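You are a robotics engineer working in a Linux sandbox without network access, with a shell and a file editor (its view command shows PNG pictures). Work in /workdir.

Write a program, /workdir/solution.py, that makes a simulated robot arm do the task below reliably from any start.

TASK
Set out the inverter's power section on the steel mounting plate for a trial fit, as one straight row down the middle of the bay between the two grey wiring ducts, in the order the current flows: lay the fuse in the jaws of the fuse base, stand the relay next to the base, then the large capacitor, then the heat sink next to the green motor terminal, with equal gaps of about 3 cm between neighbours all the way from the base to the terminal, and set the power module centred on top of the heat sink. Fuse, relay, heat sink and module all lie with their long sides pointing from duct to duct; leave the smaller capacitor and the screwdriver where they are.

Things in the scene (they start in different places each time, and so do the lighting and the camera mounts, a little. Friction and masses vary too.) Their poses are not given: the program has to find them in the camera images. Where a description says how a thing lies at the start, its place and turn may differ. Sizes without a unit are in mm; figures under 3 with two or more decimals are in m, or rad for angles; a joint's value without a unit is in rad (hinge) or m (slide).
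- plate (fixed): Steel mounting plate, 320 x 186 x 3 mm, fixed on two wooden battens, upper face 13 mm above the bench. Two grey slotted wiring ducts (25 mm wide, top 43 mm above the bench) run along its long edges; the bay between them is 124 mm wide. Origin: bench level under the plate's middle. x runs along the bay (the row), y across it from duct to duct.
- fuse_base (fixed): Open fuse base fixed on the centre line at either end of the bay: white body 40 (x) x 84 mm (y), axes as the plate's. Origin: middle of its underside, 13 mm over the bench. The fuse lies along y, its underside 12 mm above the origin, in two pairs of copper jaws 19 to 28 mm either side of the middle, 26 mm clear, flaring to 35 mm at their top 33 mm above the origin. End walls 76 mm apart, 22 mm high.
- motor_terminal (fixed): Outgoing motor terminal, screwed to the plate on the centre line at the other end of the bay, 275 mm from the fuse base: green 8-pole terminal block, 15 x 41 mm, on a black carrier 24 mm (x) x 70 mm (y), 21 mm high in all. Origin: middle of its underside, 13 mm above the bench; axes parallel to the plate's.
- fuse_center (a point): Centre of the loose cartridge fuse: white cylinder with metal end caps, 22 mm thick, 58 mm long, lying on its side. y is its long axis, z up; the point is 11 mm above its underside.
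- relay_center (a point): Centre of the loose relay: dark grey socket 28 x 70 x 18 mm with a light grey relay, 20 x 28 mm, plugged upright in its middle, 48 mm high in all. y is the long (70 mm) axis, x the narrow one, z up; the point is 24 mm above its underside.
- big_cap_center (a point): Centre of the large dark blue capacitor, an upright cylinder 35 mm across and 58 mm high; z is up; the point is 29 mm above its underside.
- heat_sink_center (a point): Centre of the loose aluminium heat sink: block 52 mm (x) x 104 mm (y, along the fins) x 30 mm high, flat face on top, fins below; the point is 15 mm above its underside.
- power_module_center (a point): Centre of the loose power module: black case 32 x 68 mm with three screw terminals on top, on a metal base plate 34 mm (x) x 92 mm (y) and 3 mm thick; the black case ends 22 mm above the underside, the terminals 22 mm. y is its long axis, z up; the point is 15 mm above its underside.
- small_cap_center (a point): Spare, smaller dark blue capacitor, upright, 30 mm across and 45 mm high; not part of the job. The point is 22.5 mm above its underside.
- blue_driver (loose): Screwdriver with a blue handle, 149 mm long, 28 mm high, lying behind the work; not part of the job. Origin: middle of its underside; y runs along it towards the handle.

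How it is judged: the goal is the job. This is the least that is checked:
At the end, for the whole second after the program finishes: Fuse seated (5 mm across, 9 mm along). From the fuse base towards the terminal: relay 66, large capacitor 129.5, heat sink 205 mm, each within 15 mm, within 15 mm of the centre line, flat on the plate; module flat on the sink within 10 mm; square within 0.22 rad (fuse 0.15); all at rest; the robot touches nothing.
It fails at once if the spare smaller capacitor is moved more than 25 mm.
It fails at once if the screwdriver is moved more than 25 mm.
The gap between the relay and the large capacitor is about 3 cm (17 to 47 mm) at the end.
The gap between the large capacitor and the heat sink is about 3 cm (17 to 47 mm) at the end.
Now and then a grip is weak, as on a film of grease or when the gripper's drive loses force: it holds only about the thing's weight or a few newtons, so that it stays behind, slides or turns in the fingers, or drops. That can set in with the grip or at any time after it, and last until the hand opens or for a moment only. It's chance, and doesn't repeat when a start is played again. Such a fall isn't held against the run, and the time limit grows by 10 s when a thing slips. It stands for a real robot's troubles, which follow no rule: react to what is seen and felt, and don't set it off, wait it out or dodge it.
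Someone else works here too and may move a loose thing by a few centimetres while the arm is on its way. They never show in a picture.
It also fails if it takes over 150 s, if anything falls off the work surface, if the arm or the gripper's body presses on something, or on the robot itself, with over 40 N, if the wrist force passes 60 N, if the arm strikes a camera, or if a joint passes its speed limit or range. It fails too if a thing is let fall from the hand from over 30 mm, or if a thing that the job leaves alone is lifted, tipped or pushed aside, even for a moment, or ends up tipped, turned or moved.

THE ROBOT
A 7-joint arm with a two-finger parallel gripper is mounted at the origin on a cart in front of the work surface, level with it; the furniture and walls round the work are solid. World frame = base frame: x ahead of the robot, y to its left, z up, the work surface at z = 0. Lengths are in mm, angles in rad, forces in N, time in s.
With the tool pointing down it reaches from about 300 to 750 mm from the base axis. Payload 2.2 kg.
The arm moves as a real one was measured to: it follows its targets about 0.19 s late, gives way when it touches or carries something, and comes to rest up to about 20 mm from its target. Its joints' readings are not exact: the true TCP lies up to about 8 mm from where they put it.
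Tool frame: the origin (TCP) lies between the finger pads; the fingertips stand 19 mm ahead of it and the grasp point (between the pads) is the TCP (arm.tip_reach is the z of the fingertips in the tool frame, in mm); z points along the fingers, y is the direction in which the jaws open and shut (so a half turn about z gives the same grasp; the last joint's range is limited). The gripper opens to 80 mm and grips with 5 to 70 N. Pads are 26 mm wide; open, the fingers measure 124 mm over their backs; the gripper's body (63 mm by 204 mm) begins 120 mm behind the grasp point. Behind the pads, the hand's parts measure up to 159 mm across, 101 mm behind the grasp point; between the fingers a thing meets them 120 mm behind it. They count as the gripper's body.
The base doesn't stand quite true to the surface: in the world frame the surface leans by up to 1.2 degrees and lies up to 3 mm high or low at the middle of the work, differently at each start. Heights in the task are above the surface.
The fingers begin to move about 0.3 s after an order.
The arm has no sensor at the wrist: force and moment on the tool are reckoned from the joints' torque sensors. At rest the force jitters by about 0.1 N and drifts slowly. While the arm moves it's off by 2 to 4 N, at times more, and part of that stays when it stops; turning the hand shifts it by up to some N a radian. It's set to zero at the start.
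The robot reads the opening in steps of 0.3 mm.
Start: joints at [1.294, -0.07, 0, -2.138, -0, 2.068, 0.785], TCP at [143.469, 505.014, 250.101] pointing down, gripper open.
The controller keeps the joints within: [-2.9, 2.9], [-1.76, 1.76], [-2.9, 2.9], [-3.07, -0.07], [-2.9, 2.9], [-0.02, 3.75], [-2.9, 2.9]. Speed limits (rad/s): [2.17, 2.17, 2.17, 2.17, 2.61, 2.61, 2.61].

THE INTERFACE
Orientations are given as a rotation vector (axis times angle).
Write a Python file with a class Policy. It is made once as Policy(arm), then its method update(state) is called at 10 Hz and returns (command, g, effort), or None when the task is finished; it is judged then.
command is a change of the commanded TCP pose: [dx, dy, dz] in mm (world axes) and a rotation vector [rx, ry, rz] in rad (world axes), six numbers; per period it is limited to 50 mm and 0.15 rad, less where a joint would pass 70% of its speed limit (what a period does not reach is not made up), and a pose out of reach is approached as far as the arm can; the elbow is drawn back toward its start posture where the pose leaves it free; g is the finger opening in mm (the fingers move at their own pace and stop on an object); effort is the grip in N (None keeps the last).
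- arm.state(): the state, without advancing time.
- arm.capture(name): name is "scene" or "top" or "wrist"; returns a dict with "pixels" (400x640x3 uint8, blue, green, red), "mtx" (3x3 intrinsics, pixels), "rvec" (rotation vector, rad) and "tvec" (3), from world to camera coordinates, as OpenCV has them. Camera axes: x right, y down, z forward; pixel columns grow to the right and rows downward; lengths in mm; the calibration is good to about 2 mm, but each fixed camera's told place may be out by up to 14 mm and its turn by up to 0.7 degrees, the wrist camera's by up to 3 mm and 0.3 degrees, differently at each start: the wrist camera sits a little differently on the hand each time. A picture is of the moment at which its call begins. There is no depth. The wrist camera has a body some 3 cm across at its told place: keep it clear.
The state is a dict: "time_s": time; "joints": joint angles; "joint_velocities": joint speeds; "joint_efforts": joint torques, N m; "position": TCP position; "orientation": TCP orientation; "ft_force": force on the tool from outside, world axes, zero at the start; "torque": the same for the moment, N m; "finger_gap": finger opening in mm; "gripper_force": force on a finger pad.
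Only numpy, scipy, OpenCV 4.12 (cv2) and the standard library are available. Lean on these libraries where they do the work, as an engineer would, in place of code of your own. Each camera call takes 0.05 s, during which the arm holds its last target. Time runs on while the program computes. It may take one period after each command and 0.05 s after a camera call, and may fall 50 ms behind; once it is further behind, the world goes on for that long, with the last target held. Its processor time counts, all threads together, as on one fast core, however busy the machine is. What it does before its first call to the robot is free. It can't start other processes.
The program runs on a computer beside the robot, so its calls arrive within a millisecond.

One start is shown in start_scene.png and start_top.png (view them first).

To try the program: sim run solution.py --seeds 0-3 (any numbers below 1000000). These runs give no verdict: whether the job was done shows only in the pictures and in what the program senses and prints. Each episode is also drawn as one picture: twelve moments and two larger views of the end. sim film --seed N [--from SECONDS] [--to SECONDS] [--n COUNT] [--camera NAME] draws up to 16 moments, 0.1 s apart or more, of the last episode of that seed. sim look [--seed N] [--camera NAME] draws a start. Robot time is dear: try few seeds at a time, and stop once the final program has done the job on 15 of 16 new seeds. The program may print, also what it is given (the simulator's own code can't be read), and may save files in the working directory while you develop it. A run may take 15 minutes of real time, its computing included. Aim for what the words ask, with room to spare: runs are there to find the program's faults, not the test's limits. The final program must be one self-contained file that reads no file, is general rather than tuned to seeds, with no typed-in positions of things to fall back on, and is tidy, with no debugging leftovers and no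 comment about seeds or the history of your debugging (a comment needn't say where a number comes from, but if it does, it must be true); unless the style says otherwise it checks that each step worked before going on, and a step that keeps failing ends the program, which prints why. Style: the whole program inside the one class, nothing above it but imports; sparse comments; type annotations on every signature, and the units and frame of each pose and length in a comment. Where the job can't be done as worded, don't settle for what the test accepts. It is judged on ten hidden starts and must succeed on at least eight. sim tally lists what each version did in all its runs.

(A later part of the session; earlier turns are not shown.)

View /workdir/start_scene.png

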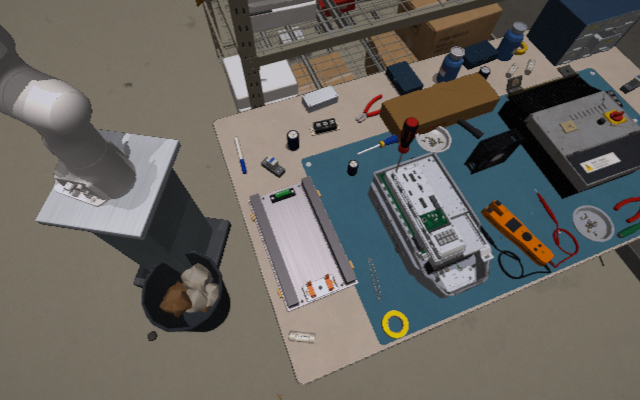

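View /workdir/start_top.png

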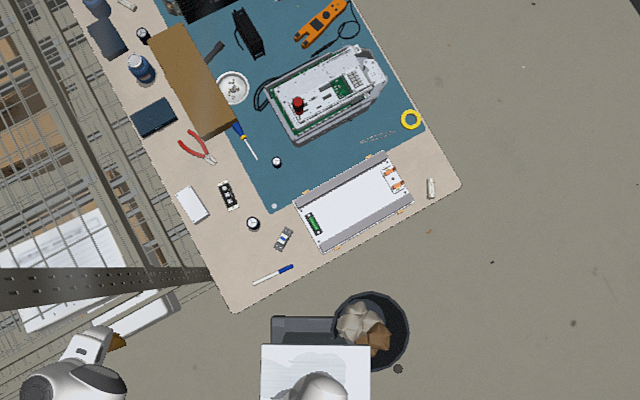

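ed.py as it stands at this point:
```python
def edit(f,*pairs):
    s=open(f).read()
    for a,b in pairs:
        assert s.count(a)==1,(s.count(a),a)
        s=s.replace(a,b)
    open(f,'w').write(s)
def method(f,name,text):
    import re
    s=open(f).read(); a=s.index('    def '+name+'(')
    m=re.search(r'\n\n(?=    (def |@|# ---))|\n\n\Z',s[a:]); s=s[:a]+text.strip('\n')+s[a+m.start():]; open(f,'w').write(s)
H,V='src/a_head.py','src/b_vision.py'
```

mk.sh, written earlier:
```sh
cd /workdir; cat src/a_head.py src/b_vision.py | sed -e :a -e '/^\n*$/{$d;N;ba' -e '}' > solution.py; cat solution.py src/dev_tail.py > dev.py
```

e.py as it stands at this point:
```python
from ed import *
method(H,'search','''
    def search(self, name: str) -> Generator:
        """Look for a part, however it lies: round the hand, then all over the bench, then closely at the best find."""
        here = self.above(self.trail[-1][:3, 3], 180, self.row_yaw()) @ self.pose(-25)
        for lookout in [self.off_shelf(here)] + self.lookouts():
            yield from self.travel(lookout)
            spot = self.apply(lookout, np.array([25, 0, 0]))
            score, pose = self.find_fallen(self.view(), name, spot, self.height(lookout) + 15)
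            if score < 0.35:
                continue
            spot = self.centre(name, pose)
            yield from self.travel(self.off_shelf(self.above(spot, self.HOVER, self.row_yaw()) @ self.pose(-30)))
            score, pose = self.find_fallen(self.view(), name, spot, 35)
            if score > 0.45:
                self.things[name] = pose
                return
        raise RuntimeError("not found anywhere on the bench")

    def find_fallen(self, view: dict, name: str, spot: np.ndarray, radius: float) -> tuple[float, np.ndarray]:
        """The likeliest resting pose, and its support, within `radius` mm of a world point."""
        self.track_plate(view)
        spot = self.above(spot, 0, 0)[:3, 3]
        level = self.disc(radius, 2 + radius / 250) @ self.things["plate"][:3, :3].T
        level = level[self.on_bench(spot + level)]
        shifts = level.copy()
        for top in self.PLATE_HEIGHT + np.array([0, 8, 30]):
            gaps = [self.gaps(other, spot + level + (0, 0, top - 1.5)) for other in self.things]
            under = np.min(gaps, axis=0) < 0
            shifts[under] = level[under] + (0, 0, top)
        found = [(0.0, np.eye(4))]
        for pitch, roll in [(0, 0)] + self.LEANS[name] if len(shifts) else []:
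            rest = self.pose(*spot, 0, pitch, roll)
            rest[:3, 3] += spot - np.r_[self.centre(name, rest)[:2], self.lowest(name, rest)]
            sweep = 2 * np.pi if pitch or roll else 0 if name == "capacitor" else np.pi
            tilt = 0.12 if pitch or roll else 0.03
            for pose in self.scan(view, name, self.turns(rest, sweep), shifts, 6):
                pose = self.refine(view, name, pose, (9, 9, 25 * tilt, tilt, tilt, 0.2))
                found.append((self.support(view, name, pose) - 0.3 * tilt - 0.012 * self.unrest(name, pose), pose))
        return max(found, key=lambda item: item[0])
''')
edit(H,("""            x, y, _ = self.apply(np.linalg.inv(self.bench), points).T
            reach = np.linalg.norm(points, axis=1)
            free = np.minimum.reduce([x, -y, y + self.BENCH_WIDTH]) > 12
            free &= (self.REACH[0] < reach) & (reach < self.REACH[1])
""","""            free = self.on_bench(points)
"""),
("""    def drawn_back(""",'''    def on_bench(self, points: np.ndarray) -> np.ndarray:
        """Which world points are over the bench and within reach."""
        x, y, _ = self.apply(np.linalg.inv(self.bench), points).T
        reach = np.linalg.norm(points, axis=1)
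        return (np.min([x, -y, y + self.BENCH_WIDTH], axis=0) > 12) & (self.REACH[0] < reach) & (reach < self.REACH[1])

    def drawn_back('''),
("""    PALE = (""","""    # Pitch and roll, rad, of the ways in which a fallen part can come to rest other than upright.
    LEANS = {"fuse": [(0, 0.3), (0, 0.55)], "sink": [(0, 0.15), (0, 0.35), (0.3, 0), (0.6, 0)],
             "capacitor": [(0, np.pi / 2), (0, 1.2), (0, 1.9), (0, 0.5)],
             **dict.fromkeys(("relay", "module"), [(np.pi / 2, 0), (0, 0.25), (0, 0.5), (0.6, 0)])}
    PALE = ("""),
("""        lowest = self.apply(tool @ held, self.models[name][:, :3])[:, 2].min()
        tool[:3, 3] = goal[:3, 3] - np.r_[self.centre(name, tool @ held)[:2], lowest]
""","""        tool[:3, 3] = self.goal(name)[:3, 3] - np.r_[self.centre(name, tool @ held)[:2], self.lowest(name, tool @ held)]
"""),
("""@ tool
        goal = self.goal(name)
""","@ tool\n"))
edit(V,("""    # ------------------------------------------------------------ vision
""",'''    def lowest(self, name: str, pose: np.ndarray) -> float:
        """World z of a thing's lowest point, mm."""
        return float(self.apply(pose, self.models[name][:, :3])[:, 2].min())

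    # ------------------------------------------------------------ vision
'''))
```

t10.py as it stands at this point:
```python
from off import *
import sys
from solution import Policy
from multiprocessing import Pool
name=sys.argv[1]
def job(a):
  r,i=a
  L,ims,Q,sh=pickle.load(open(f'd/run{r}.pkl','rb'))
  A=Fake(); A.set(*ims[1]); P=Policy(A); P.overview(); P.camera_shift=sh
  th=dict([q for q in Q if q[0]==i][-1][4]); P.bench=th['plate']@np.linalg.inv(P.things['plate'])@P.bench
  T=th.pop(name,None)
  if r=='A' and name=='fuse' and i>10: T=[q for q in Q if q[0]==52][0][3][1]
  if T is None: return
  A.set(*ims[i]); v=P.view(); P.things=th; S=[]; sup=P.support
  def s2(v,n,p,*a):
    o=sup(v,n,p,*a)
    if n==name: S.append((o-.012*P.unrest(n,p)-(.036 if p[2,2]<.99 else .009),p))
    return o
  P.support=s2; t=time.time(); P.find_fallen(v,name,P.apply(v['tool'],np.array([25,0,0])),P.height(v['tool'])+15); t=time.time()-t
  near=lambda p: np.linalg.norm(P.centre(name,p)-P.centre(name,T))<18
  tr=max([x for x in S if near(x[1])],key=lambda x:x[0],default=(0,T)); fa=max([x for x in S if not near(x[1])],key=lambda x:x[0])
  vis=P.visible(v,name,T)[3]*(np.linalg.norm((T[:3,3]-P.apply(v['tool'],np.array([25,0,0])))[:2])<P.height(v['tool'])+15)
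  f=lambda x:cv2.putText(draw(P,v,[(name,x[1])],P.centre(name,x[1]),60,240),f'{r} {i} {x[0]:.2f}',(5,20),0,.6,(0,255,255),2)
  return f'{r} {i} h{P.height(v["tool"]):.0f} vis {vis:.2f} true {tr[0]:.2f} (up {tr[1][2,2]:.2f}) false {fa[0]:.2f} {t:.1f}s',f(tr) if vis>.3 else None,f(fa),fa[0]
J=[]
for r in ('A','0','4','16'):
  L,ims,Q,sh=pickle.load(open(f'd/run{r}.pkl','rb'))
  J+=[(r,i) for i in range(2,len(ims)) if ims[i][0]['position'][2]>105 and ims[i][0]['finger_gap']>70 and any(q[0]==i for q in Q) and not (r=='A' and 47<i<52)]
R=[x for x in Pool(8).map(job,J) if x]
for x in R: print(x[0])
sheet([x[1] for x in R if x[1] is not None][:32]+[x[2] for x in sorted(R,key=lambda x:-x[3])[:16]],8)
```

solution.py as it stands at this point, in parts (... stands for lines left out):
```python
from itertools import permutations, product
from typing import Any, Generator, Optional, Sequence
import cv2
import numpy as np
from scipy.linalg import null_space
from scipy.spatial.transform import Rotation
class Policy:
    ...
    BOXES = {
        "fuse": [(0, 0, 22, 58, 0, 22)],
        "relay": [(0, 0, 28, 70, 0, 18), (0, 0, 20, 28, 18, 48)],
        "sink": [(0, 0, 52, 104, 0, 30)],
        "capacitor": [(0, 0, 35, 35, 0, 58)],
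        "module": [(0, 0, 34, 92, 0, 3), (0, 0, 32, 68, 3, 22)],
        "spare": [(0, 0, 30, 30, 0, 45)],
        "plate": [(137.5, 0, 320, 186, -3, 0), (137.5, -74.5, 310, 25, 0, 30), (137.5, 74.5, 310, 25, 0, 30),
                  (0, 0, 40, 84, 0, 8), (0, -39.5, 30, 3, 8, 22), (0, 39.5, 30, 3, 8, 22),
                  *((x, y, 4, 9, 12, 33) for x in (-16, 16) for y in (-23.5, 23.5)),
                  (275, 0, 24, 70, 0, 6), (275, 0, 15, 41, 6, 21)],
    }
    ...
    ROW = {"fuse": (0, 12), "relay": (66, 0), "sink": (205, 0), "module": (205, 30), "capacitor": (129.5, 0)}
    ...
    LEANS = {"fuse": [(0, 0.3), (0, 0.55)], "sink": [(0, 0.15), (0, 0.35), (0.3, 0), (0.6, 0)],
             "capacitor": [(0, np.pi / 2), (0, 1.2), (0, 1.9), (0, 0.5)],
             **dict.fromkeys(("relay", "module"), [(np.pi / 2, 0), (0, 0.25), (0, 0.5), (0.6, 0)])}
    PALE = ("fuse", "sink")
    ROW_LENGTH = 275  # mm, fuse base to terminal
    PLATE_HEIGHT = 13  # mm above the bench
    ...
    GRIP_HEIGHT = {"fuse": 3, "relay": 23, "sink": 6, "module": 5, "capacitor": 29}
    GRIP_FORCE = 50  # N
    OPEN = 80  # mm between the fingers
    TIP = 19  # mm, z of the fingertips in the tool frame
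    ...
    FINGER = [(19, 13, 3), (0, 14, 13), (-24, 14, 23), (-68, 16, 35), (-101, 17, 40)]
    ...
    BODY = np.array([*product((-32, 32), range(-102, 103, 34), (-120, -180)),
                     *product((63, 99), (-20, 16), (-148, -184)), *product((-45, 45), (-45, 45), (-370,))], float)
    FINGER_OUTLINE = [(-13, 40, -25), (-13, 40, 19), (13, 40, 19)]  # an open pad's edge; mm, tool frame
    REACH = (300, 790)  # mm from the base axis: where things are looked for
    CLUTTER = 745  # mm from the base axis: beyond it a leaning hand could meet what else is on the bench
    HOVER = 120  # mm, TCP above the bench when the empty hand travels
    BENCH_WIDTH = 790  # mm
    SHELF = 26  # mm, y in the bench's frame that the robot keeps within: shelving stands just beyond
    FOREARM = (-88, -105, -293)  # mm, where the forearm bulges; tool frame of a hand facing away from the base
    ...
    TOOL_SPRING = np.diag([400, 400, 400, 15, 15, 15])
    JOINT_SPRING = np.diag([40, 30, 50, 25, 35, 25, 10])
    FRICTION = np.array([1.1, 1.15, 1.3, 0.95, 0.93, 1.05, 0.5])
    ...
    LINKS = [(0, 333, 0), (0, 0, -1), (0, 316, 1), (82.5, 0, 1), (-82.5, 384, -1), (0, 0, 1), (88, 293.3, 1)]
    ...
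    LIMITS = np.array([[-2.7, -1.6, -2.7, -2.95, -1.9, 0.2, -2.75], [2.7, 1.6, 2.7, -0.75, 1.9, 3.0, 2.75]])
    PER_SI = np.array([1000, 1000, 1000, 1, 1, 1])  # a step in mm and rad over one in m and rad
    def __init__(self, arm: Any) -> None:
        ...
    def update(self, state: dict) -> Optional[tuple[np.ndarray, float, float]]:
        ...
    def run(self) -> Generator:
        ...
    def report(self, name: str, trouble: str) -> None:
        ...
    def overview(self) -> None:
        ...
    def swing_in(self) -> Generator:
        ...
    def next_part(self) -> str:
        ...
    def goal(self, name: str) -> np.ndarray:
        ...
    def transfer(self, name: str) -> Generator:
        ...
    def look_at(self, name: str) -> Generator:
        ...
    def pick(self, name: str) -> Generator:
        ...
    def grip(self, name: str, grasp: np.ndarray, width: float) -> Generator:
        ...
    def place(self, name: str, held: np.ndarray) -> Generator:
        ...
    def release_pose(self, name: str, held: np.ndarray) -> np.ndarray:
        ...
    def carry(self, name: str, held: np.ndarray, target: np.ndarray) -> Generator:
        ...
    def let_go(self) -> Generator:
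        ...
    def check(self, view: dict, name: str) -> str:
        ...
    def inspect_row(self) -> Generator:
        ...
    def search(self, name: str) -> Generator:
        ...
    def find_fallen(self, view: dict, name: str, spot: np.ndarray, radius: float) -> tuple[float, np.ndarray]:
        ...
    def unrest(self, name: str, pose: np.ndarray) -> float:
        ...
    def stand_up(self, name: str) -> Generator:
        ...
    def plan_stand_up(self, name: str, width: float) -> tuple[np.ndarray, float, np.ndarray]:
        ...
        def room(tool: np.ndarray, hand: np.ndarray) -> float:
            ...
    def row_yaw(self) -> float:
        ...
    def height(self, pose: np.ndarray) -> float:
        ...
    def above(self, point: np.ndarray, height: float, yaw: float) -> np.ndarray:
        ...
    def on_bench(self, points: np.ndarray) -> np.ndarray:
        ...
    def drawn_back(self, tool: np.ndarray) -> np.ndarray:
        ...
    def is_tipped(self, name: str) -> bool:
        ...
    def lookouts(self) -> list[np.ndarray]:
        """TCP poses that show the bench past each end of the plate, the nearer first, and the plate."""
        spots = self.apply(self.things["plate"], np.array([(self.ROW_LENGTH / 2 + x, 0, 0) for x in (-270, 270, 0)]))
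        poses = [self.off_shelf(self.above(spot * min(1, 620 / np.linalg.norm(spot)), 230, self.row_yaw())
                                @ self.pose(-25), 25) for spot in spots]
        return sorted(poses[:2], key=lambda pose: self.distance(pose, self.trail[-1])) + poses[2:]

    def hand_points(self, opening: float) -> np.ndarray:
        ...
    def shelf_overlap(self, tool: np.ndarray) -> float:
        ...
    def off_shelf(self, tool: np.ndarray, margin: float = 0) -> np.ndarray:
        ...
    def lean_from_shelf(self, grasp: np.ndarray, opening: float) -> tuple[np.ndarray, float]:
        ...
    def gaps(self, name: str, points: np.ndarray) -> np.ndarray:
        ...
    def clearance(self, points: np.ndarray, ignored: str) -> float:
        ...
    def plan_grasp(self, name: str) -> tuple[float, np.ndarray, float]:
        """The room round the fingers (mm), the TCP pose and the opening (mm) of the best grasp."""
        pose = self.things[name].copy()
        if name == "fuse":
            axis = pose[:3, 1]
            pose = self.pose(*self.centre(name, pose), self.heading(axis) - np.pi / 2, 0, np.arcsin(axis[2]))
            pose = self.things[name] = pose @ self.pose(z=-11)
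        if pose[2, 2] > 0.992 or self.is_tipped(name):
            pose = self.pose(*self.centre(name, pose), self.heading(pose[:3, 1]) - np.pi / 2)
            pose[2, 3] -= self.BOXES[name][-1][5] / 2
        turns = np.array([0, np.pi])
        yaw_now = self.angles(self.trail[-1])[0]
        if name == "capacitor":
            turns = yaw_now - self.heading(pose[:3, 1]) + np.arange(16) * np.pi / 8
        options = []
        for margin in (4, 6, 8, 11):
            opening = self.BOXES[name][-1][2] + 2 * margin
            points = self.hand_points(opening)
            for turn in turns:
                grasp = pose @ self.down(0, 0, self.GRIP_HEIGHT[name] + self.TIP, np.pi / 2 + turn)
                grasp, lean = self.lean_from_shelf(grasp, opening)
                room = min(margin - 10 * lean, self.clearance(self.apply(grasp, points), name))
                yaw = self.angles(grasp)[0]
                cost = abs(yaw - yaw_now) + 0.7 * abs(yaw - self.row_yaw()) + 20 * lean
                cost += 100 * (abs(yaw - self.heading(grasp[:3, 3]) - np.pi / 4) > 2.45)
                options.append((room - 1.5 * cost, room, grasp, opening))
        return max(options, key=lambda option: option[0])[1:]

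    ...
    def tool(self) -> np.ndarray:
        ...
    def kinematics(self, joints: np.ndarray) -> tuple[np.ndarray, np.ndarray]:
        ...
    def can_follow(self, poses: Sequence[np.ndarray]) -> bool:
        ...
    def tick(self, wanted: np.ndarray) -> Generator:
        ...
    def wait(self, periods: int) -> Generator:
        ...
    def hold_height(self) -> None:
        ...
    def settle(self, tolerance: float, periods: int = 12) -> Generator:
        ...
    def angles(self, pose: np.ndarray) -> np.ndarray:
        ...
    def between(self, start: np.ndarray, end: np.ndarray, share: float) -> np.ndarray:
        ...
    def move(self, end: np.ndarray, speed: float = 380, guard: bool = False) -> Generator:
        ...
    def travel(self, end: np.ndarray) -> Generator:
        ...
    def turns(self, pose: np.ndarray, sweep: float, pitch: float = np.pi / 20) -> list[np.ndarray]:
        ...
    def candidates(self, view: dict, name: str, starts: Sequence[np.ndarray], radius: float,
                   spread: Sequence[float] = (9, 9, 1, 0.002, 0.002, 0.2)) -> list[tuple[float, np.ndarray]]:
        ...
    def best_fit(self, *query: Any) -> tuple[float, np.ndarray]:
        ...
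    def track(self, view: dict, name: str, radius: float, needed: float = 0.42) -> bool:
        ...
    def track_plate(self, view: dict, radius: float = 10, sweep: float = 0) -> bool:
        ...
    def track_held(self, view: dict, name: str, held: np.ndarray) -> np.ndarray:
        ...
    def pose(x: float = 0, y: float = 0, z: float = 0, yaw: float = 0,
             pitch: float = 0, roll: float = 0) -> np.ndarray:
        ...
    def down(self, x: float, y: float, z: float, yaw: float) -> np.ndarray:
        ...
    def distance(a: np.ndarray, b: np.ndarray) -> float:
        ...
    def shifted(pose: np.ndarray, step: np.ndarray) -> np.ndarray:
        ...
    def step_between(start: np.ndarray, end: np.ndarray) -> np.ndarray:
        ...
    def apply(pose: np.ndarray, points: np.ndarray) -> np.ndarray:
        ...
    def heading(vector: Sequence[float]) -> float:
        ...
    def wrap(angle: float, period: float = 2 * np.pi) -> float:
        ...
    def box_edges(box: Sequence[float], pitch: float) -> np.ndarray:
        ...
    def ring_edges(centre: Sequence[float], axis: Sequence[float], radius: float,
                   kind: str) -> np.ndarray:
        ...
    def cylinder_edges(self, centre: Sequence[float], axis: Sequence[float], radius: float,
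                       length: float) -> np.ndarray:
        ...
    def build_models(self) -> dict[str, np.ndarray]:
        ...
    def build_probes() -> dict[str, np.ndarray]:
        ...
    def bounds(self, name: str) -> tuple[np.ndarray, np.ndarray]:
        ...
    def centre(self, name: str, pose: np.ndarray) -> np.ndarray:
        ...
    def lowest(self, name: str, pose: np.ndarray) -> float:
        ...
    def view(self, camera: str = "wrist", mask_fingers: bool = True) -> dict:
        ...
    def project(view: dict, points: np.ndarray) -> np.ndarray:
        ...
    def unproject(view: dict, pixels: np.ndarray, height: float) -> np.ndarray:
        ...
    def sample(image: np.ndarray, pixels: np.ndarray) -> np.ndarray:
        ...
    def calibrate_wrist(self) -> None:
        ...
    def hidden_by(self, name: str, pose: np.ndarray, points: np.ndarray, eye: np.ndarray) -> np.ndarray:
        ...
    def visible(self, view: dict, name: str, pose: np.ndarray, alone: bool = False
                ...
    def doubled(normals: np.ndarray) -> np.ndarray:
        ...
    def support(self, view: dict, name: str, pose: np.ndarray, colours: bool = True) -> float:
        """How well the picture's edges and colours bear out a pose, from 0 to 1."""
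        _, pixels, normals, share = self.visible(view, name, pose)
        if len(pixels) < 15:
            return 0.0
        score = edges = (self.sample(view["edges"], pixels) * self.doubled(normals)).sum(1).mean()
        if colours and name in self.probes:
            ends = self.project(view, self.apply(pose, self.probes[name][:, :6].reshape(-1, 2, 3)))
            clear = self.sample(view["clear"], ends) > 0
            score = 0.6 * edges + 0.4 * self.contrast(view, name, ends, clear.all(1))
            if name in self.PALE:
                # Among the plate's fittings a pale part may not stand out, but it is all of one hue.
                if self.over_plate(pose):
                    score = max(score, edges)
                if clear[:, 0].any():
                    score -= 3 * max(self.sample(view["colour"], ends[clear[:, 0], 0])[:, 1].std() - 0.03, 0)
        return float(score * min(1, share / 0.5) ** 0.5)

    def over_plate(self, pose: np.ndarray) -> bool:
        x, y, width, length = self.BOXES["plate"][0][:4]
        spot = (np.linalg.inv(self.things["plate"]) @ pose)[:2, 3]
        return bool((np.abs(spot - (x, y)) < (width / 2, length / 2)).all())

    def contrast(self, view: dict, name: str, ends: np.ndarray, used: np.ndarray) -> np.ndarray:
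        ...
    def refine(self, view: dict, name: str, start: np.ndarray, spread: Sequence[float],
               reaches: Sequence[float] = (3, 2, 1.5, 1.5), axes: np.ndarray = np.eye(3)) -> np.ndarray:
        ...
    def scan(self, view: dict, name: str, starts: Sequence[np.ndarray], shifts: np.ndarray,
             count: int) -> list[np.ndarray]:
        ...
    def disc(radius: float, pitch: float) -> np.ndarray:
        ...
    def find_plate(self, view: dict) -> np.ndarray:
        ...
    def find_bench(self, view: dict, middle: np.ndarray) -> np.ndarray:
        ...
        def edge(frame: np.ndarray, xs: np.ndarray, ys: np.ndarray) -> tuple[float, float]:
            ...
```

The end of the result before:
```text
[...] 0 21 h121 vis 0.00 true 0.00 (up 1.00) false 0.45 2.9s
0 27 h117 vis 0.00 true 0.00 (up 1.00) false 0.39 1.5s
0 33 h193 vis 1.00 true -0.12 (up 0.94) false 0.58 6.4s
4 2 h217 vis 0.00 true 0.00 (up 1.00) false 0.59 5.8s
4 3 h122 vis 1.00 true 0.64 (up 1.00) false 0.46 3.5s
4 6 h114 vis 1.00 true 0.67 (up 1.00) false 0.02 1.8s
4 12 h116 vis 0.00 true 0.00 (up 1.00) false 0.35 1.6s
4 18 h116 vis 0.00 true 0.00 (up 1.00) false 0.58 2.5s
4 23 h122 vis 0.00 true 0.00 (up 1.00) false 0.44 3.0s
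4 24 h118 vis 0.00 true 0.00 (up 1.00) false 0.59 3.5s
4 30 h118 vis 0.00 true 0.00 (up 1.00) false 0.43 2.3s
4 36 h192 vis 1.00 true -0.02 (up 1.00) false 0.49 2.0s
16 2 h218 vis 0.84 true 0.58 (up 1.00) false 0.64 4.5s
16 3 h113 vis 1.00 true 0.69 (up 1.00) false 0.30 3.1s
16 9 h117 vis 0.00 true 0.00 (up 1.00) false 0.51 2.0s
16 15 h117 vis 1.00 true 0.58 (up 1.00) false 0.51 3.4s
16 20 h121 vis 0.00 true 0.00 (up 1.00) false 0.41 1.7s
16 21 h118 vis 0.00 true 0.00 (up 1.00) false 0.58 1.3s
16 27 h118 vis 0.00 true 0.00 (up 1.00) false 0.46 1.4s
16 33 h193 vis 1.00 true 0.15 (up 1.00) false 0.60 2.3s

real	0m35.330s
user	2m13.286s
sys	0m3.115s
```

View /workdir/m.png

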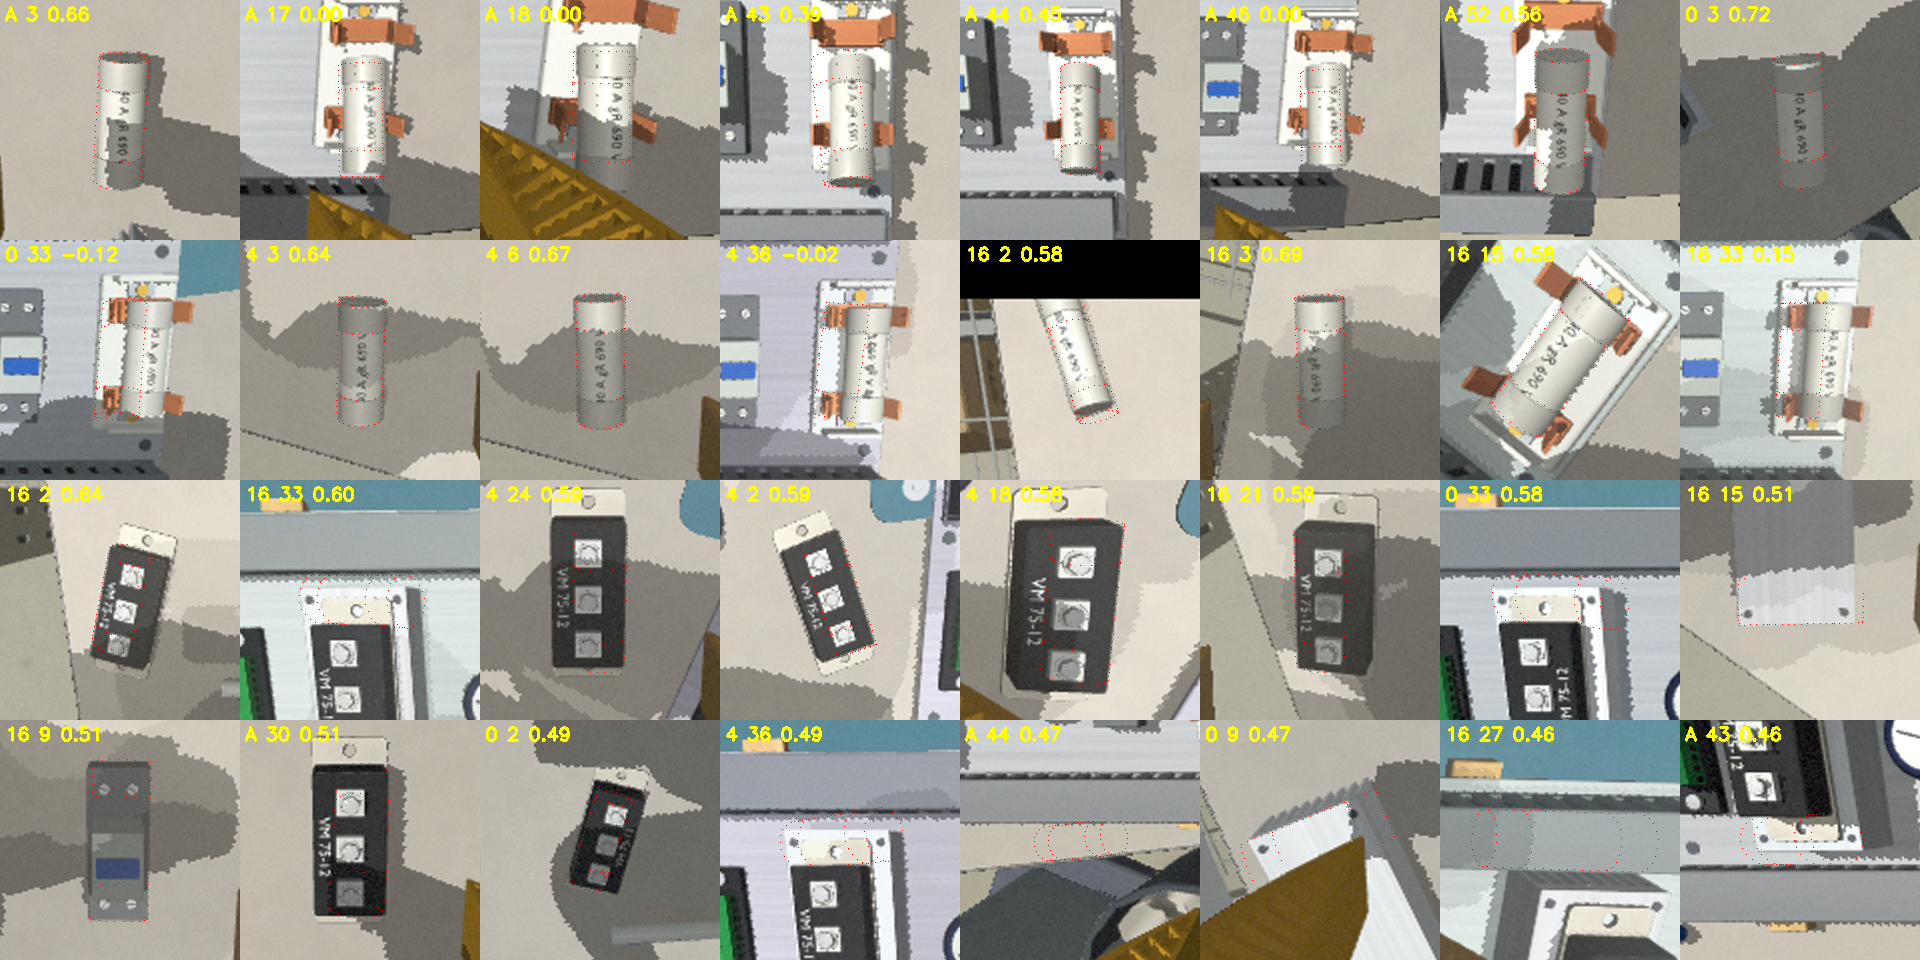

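```bash
cd /workdir && export OMP_NUM_THREADS=1 && cat t6.py; cat > e.py <<'E'
from ed import *
edit(H,("""        self.track_plate(view)
        spot = self.above(spot, 0, 0)[:3, 3]
""","""        self.track_plate(view)
        self.blank_known_edges(view)
        spot = self.above(spot, 0, 0)[:3, 3]
"""),
("""        for lookout in [self.off_shelf(here)] + self.lookouts():
            yield from self.travel(lookout)
            spot = self.apply(lookout, np.array([25, 0, 0]))
            score, pose = self.find_fallen(self.view(), name, spot, self.height(lookout) + 15)
            if score < 0.35:
                continue
            spot = self.centre(name, pose)
""","""        for lookout in [None, self.off_shelf(here), *self.lookouts()]:
            if lookout is not None:
                yield from self.travel(lookout)
                spot = self.apply(lookout, np.array([25, 0, 0]))
                score, pose = self.find_fallen(self.view(), name, spot, self.height(lookout) + 15)
                if score < 0.3:
                    continue
                spot = self.centre(name, pose)
"""),
("name, spot, 35)","name, spot, 45)"),
("""        here = self.above(self.trail[-1][:3, 3], 180,""","""        spot = self.trail[-1][:3, 3]
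        here = self.above(spot, 180,"""),
("round the hand, then all over the bench, then closely at the best find.","under the hand, then ever wider, with a close look at each find."))
edit(V,("""                if clear[:, 0].any():
                    score -= 3 * max(self.sample(view["colour"], ends[clear[:, 0], 0])[:, 1].std() - 0.03, 0)
""","""                if clear.all(1).any():
                    on, beside = self.sample(view["colour"], ends[clear.all(1)]).transpose(1, 2, 0)
                    score -= 3 * max(np.percentile(np.abs(on[1] - np.median(on[1])), 80) - 0.035, 0)
                    score -= 0.5 * max(np.median(beside[0] - on[0]) - 0.4, 0)
"""),
("may not stand out, but it is all of one hue.","may not stand out, but it is of one hue and not dark."),
("""    def over_plate(""",'''    def blank_known_edges(self, view: dict) -> None:
        """Wipe out the edges that things of known pose account for."""
        blank = np.zeros_like(view["clear"])
        for name, pose in self.things.items():
            pose = self.refine(view, name, pose, (3, 3, 0.3, 0.002, 0.002, 0.05))
            _, pixels, normals, _ = self.visible(view, name, pose)
            if len(pixels):
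                shown = (self.sample(view["edges"], pixels) * self.doubled(normals)).sum(1) > 0.4
                along = normals[shown, ::-1] * (1, -1) * (6 if name == "plate" else 3)
                cv2.polylines(blank, np.stack([pixels[shown] - along, pixels[shown] + along], 1).round().astype(int),
                              False, 1, 2)
        for key in ("edges", "soft", "clear"):
            view[key][blank > 0] = 0

    def over_plate('''))
E
python3 e.py; sh mk.sh; sed -i 's/Pool(8)/Pool(4)/' t10.py; time python3 t10.py fuse
```

View /workdir/m.png

```text
from off import *
from solution import Policy
from multiprocessing import Pool
log,ims=pickle.load(open('d/survey0.pkl','rb'))
cv2.setNumThreads(0)
A=Fake(); st,c=ims[0]; A.set(st,c); P=Policy(A)
def f(s):
    A.set(st,{'top':dict(c['top'],pixels=cv2.imread(f'looks/top_{s}.png'))}); P.things={}
    P.overview(); v=P.view('top'); m=P.apply(P.things['plate'],np.array([137,0,-13])); k=len(P.things); P.things.pop('fuse',0)
    cs=sorted(P.candidates(v,'fuse',P.turns(P.pose(*m),np.pi),520),key=lambda i:-i[0])
    im=draw(P,v,[('fuse',cs[0][1])],size=400); cv2.polylines(im,[P.project(v,P.apply(P.bench,np.array([(500,0,0),(0,0,0),(0,-P.BENCH_WIDTH,0),(300,-P.BENCH_WIDTH,0)]))).round().astype('i4')],False,(0,255,0))
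    return '%d w%.0f %.2f/%.2f'%(s,k,cs[0][0],max([0]+[a for a,b in cs if P.distance(b,cs[0][1])>25])),im[130:320,165:475]
R=Pool(4).map(f,range(72)); print(' | '.join(r[0] for r in R)); sheet([r[1] for r in R],7)
A 2 h221 vis 0.02 true 0.00 (up 1.00) false 0.32 2.3s
A 3 h112 vis 1.00 true 0.66 (up 1.00) false 0.34 1.2s
A 12 h116 vis 0.00 true 0.00 (up 0.95) false 0.40 1.7s
A 17 h183 vis 0.46 true 0.00 (up 0.95) false 0.44 2.1s
A 18 h114 vis 0.59 true 0.00 (up 0.95) false 0.23 1.5s
A 24 h118 vis 0.00 true 0.00 (up 0.95) false 0.29 1.2s
A 29 h122 vis 0.00 true 0.00 (up 0.95) false 0.48 1.7s
A 30 h119 vis 0.00 true 0.39 (up 0.84) false 0.44 1.2s
A 36 h118 vis 0.00 true 0.00 (up 0.95) false 0.27 1.6s
A 43 h182 vis 0.77 true 0.47 (up 0.97) false 0.45 1.5s
A 44 h233 vis 0.74 true 0.47 (up 1.00) false 0.48 1.7s
A 45 h225 vis 0.00 true 0.00 (up 0.95) false 0.36 2.3s
A 46 h229 vis 0.50 true 0.00 (up 0.95) false 0.41 2.8s
A 47 h117 vis 0.00 true 0.00 (up 0.95) false 0.45 0.9s
A 52 h116 vis 0.84 true 0.72 (up 0.96) false 0.46 1.5s
0 2 h215 vis 0.00 true 0.00 (up 1.00) false 0.44 2.5s
0 3 h119 vis 1.00 true 0.72 (up 1.00) false 0.17 1.3s
0 9 h118 vis 0.00 true 0.00 (up 1.00) false 0.37 1.6s
0 15 h116 vis 0.00 true 0.00 (up 1.00) false 0.32 1.4s
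0 20 h122 vis 0.00 true 0.00 (up 1.00) false 0.31 1.9s
0 21 h121 vis 0.00 true 0.00 (up 1.00) false 0.44 1.5s
0 27 h117 vis 0.00 true 0.00 (up 1.00) false 0.39 1.2s
0 33 h193 vis 0.27 true 0.00 (up 1.00) false 0.49 2.6s
4 2 h217 vis 0.00 true 0.00 (up 1.00) false 0.48 2.2s
4 3 h122 vis 1.00 true 0.64 (up 1.00) false 0.36 1.1s
4 6 h114 vis 1.00 true 0.67 (up 1.00) false 0.11 1.1s
4 12 h116 vis 0.00 true 0.00 (up 1.00) false 0.41 1.6s
4 18 h116 vis 0.00 true 0.00 (up 1.00) false 0.40 1.3s
4 23 h122 vis 0.00 true 0.00 (up 1.00) false 0.44 1.8s
4 24 h118 vis 0.00 true 0.00 (up 1.00) false 0.33 1.7s
4 30 h118 vis 0.00 true 0.00 (up 1.00) false 0.32 1.5s
4 36 h192 vis 0.32 true 0.28 (up 0.97) false 0.47 2.2s
16 2 h218 vis 0.84 true 0.61 (up 0.96) false 0.45 2.0s
16 3 h113 vis 1.00 true 0.69 (up 1.00) false 0.43 1.2s
16 9 h117 vis 0.00 true 0.00 (up 1.00) false 0.39 1.4s
16 15 h117 vis 0.42 true 0.60 (up 1.00) false 0.38 1.4s
16 20 h121 vis 0.00 true 0.00 (up 1.00) false 0.49 1.3s
16 21 h118 vis 0.00 true 0.00 (up 1.00) false 0.47 1.1s
16 27 h118 vis 0.00 true 0.00 (up 1.00) false 0.31 1.3s
16 33 h193 vis 0.26 true 0.40 (up 0.96) false 0.52 1.7s

real	0m36.190s
user	2m10.385s
sys	0m3.423s
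```

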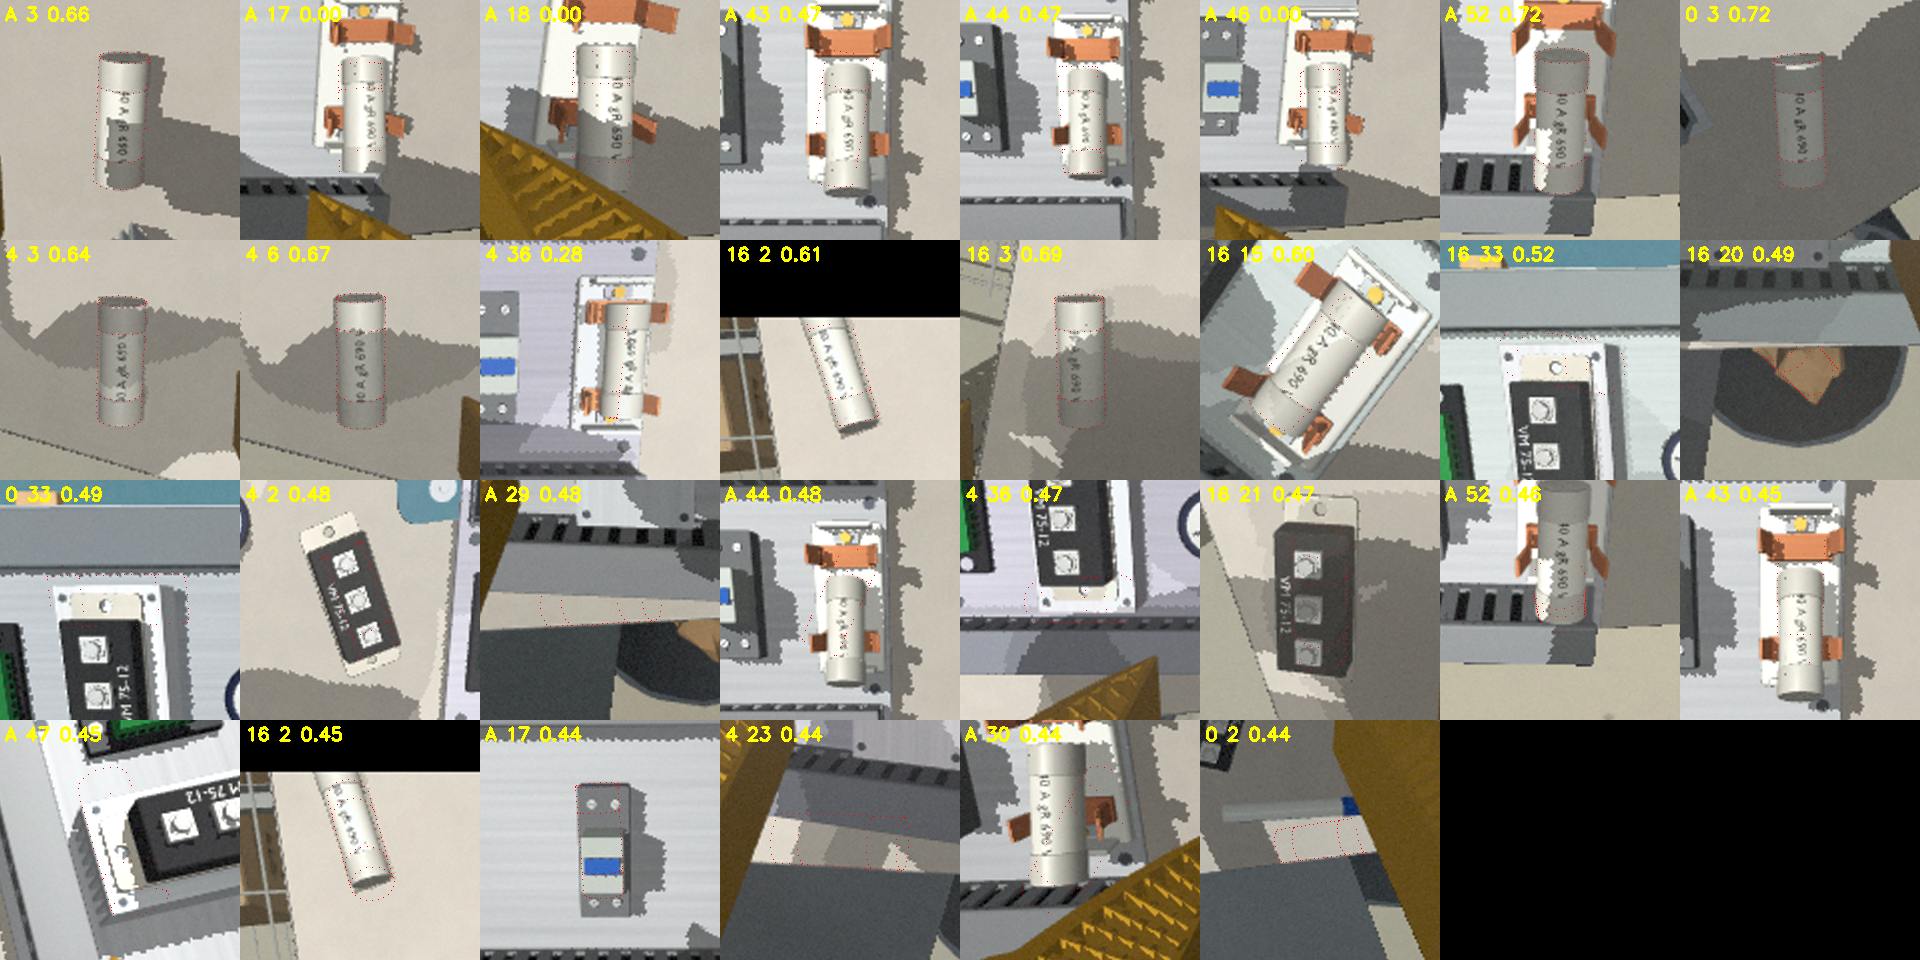

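```bash
cd /workdir && export OMP_NUM_THREADS=1 && cat > e.py <<'E'
from ed import *
method(H,'search','''
    def search(self, name: str) -> Generator:
        """Look for a part, however it lies: under the hand, then ever wider, with a close look at each find."""
        here, tried = self.trail[-1][:3, 3], []
        near = [(here, self.HOVER), (here, 190), (self.goal(name)[:3, 3], self.HOVER)]
        for lookout in [self.lookout(*place) for place in near] + self.lookouts():
            yield from self.travel(lookout)
            finds = self.find_fallen(self.view(), name, self.apply(lookout, np.array([25, 0, 0])), self.height(lookout))
            for score, pose in finds[:3]:
                spot = self.centre(name, pose)
                if score < 0.42 or any(np.linalg.norm(spot - other) < 30 for other in tried):
                    continue
                tried.append(spot)
                yield from self.travel(self.lookout(spot, self.HOVER))
                score, pose = self.find_fallen(self.view(), name, spot, 40)[0]
                if score > 0.52:
                    self.things[name] = pose
                    return
        raise RuntimeError("not found anywhere on the bench")
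''')
method(H,'lookouts','''
    def lookout(self, spot: np.ndarray, height: float) -> np.ndarray:
        """The TCP pose, `height` mm above the bench, that shows a world point between the fingers."""
        spot = spot * min(1, 650 / np.linalg.norm(spot))
        return self.off_shelf(self.above(spot, height, self.row_yaw()) @ self.pose(-25), 20)

    def lookouts(self) -> list[np.ndarray]:
        """TCP poses that show the bench past each end of the plate, the nearer first, and the plate."""
        spots = self.apply(self.things["plate"], np.array([(self.ROW_LENGTH / 2 + x, 0, 0) for x in (-270, 270, 0)]))
        poses = [self.lookout(spot, 230) for spot in spots]
        return sorted(poses[:2], key=lambda pose: self.distance(pose, self.trail[-1])) + poses[2:]
''')
edit(H,("650 / np","630 / np"),("@ self.pose(-25), 20)","@ self.pose(-25), 25)"),
('''radius: float) -> tuple[float, np.ndarray]:
        """The likeliest resting pose, and its support, within''','''radius: float) -> list[tuple[float, np.ndarray]]:
        """Resting poses with their support, the likeliest first, within'''),
("return max(found, key=lambda item: item[0])","return sorted(found, key=lambda item: -item[0])"),
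("""        pose = self.things[name].copy()
        if name == "fuse":
            axis = pose[:3, 1]
            pose = self.pose(*self.centre(name, pose), self.heading(axis) - np.pi / 2, 0, np.arcsin(axis[2]))
            pose = self.things[name] = pose @ self.pose(z=-11)
        if pose[2, 2] > 0.992 or self.is_tipped(name):
            pose = self.pose(*self.centre(name, pose), self.heading(pose[:3, 1]) - np.pi / 2)
            pose[2, 3] -= self.BOXES[name][-1][5] / 2
""","""        pose = self.things[name]
        rises = (0,) if pose[2, 2] > 0.98 or name == "fuse" else (0, 5, 10)
        pad = self.apply(pose, np.array([0, 0, self.GRIP_HEIGHT[name] + 8]))
        pose = self.pose(*pad, self.heading(pose[:3, 1]) - np.pi / 2)
"""),
("""        for margin in (4, 6, 8, 11):
            opening = self.BOXES[name][-1][2] + 2 * margin
            points = self.hand_points(opening)
            for turn in turns:
                grasp = pose @ self.down(0, 0, self.GRIP_HEIGHT[name] + self.TIP, np.pi / 2 + turn)
""","""        for margin in (4, 6, 8, 11):
            opening = self.BOXES[name][-1][2] + 2 * margin
            points = self.hand_points(opening)
            for turn, rise in product(turns, rises):
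                grasp = pose @ self.down(0, 0, self.TIP - 8 + rise, np.pi / 2 + turn)
"""),
("+ 20 * lean\n","+ 20 * lean + 0.4 * rise\n"))
E
python3 e.py; sh mk.sh; sed -i "s/P.height(v\['tool'\])+15/P.height(v['tool'])/g" t10.py; for n in relay sink module capacitor; do echo $n; python3 t10.py $n | awk '{ if ($5>0.3) t=t" "$3":"$7"("$9; f=f" "$11; s=s" "$12} END{print "T",t; print "F",f; print s}'; done; python3 t6.py
```

```text
relay
T  h221:0.80(1.00) h116:0.83(1.00) h114:0.84(1.00) h182:0.73(1.00) h233:0.79(1.00) h229:0.73(1.00) h116:0.65(1.00) h215:0.82(1.00) h118:0.65(1.00) h193:0.76(1.00) h116:0.77(1.00) h122:0.74(1.00) h192:0.75(1.00) h113:0.48(1.00) h117:0.70(1.00) h193:0.74(1.00)
F  0.35 0.36 0.49 0.52 0.34 0.45 0.24 0.40 0.50 0.38 0.39 0.50 0.37 0.54 0.41 0.31 0.45 0.40 0.39 0.34 0.40 0.56 0.38 0.43 0.38 0.34 0.37 0.32 0.45 0.41 0.34 0.55 0.34 0.78 0.35 0.39 0.51 0.33 0.37 0.52
 2.4s 1.3s 1.7s 1.6s 1.3s 1.9s 1.2s 1.5s 1.6s 1.9s 2.8s 2.7s 1.0s 1.6s 2.3s 1.3s 1.6s 1.4s 1.7s 1.5s 1.3s 2.4s 2.1s 1.2s 1.2s 1.3s 1.5s 1.5s 1.8s 1.8s 1.6s 2.3s 2.0s 1.4s 1.3s 1.6s 1.4s 1.2s 1.4s 1.8s
sink
T  h221:0.84(1.00) h118:0.84(1.00) h122:0.64(1.00) h225:0.61(0.94) h229:0.50(0.99) h215:0.84(1.00) h118:0.68(1.00) h116:0.82(1.00) h122:0.59(0.97) h193:0.69(1.00) h217:0.84(1.00) h116:0.78(1.00) h122:0.68(1.00) h192:0.53(0.99) h117:0.81(1.00) h121:0.67(1.00) h193:0.61(0.94)
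F  0.34 0.49 0.31 0.30 0.23 0.19 0.29 0.32 0.34 0.33 0.47 0.28 0.40 0.38 0.33 0.51 0.25 0.31 0.42 0.44 0.40 0.38 0.47 0.36 0.27 0.33 0.27 0.33 0.44 0.35 0.39 0.35 0.37 0.32 0.26 0.35 0.48 0.37 0.27 0.33 0.45
 2.6s 1.1s 1.8s 2.5s 1.6s 1.5s 1.8s 1.3s 1.7s 1.7s 1.9s 3.0s 3.0s 1.3s 1.6s 3.0s 1.5s 1.7s 1.5s 2.0s 1.9s 1.5s 2.9s 2.5s 1.4s 1.5s 1.4s 1.7s 1.3s 1.7s 1.8s 1.7s 2.2s 2.2s 1.4s 1.3s 1.3s 1.4s 1.0s 1.4s 1.8s
module
T  h119:0.85(1.00) h225:0.83(1.00) h229:0.85(1.00) h117:0.81(1.00) h215:0.81(1.00) h121:0.84(1.00) h193:0.82(1.00) h217:0.83(1.00) h118:0.84(1.00) h192:0.84(1.00) h218:0.76(1.00) h118:0.67(1.00) h193:0.83(1.00)
F  0.43 0.39 0.36 0.48 0.40 0.29 0.34 0.54 0.26 0.32 0.43 0.65 0.62 0.48 0.44 0.58 0.45 0.32 0.26 0.30 0.52 0.34 0.61 0.60 0.35 0.43 0.39 0.33 0.31 0.30 0.54 0.32 0.62 0.52 0.51 0.27 0.34 0.34 0.51 0.28 0.62
 2.8s 1.4s 1.5s 2.5s 1.6s 1.1s 1.7s 1.2s 1.5s 1.6s 1.9s 2.3s 2.0s 0.7s 1.2s 1.8s 0.9s 1.1s 1.3s 1.4s 1.2s 1.2s 1.9s 1.7s 1.1s 1.3s 1.4s 1.2s 1.5s 1.7s 1.4s 1.6s 2.3s 1.8s 1.5s 1.6s 1.6s 1.3s 1.1s 1.4s 1.9s
capacitor
T  h221:0.88(1.00) h118:0.95(1.00) h118:0.94(1.00) h182:0.93(1.00) h233:0.92(1.00) h229:0.94(1.00) h215:0.93(1.00) h118:0.94(1.00) h116:0.94(1.00) h117:0.93(1.00) h193:0.93(1.00) h217:0.94(1.00) h116:0.40(1.00) h116:0.93(1.00) h118:0.93(1.00) h118:0.92(1.00) h192:0.93(1.00) h218:0.93(1.00) h118:0.87(1.00) h193:0.93(1.00)
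F  0.55 0.46 0.38 0.43 0.29 0.39 0.40 0.49 0.50 0.50 0.49 0.33 0.50 0.48 0.58 0.54 0.36 0.53 0.52 0.38 0.37 0.52 0.50 0.50 0.41 0.30 0.31 0.43 0.49 0.39 0.49 0.42 0.53 0.44 0.37 0.42 0.33 0.47 0.34 0.43 0.44
 2.2s 1.1s 1.4s 1.9s 1.3s 1.1s 1.4s 1.1s 1.3s 1.4s 1.5s 2.2s 2.6s 1.0s 1.4s 2.0s 1.2s 1.5s 1.1s 1.5s 1.4s 1.2s 2.1s 1.9s 1.2s 1.0s 1.1s 1.5s 1.3s 1.3s 1.4s 1.2s 1.9s 1.6s 1.1s 1.1s 1.1s 1.1s 0.8s 1.0s 1.6s
0 w7 0.50/0.34 | 1 w7 0.55/0.37 | 2 w7 0.55/0.41 | 3 w7 0.54/0.34 | 4 w7 0.58/0.38 | 5 w7 0.52/0.32 | 6 w7 0.55/0.36 | 7 w7 0.57/0.00 | 8 w6 0.48/0.37 | 9 w7 0.59/0.40 | 10 w7 0.53/0.42 | 11 w7 0.51/0.37 | 12 w7 0.54/0.40 | 13 w7 0.56/0.36 | 14 w7 0.55/0.38 | 15 w7 0.55/0.36 | 16 w7 0.59/0.39 | 17 w7 0.60/0.40 | 18 w7 0.54/0.36 | 19 w7 0.54/0.41 | 20 w7 0.54/0.38 | 21 w6 0.51/0.46 | 22 w7 0.46/0.00 | 23 w7 0.53/0.32 | 24 w7 0.59/0.36 | 25 w7 0.49/0.41 | 26 w7 0.57/0.39 | 27 w7 0.56/0.34 | 28 w7 0.58/0.38 | 29 w7 0.52/0.39 | 30 w7 0.60/0.36 | 31 w7 0.48/0.38 | 32 w7 0.57/0.44 | 33 w7 0.56/0.43 | 34 w7 0.55/0.37 | 35 w7 0.54/0.43 | 36 w7 0.57/0.36 | 37 w7 0.54/0.41 | 38 w7 0.56/0.37 | 39 w7 0.53/0.42 | 40 w7 0.59/0.36 | 41 w7 0.58/0.40 | 42 w7 0.50/0.39 | 43 w7 0.49/0.35 | 44 w7 0.54/0.40 | 45 w7 0.59/0.40 | 46 w7 0.55/0.41 | 47 w7 0.54/0.36 | 48 w7 0.57/0.33 | 49 w7 0.54/0.38 | 50 w7 0.50/0.38 | 51 w7 0.51/0.39 | 52 w7 0.58/0.57 | 53 w7 0.52/0.40 | 54 w7 0.59/0.40 | 55 w7 0.58/0.34 | 56 w7 0.60/0.34 | 57 w7 0.60/0.40 | 58 w7 0.56/0.35 | 59 w7 0.61/0.38 | 60 w7 0.50/0.38 | 61 w7 0.60/0.40 | 62 w7 0.60/0.41 | 63 w7 0.56/0.38 | 64 w7 0.60/0.40 | 65 w7 0.52/0.40 | 66 w7 0.60/0.37 | 67 w7 0.57/0.28 | 68 w7 0.57/0.39 | 69 w7 0.47/0.42 | 70 w7 0.56/0.41 | 71 w7 0.55/0.38
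```

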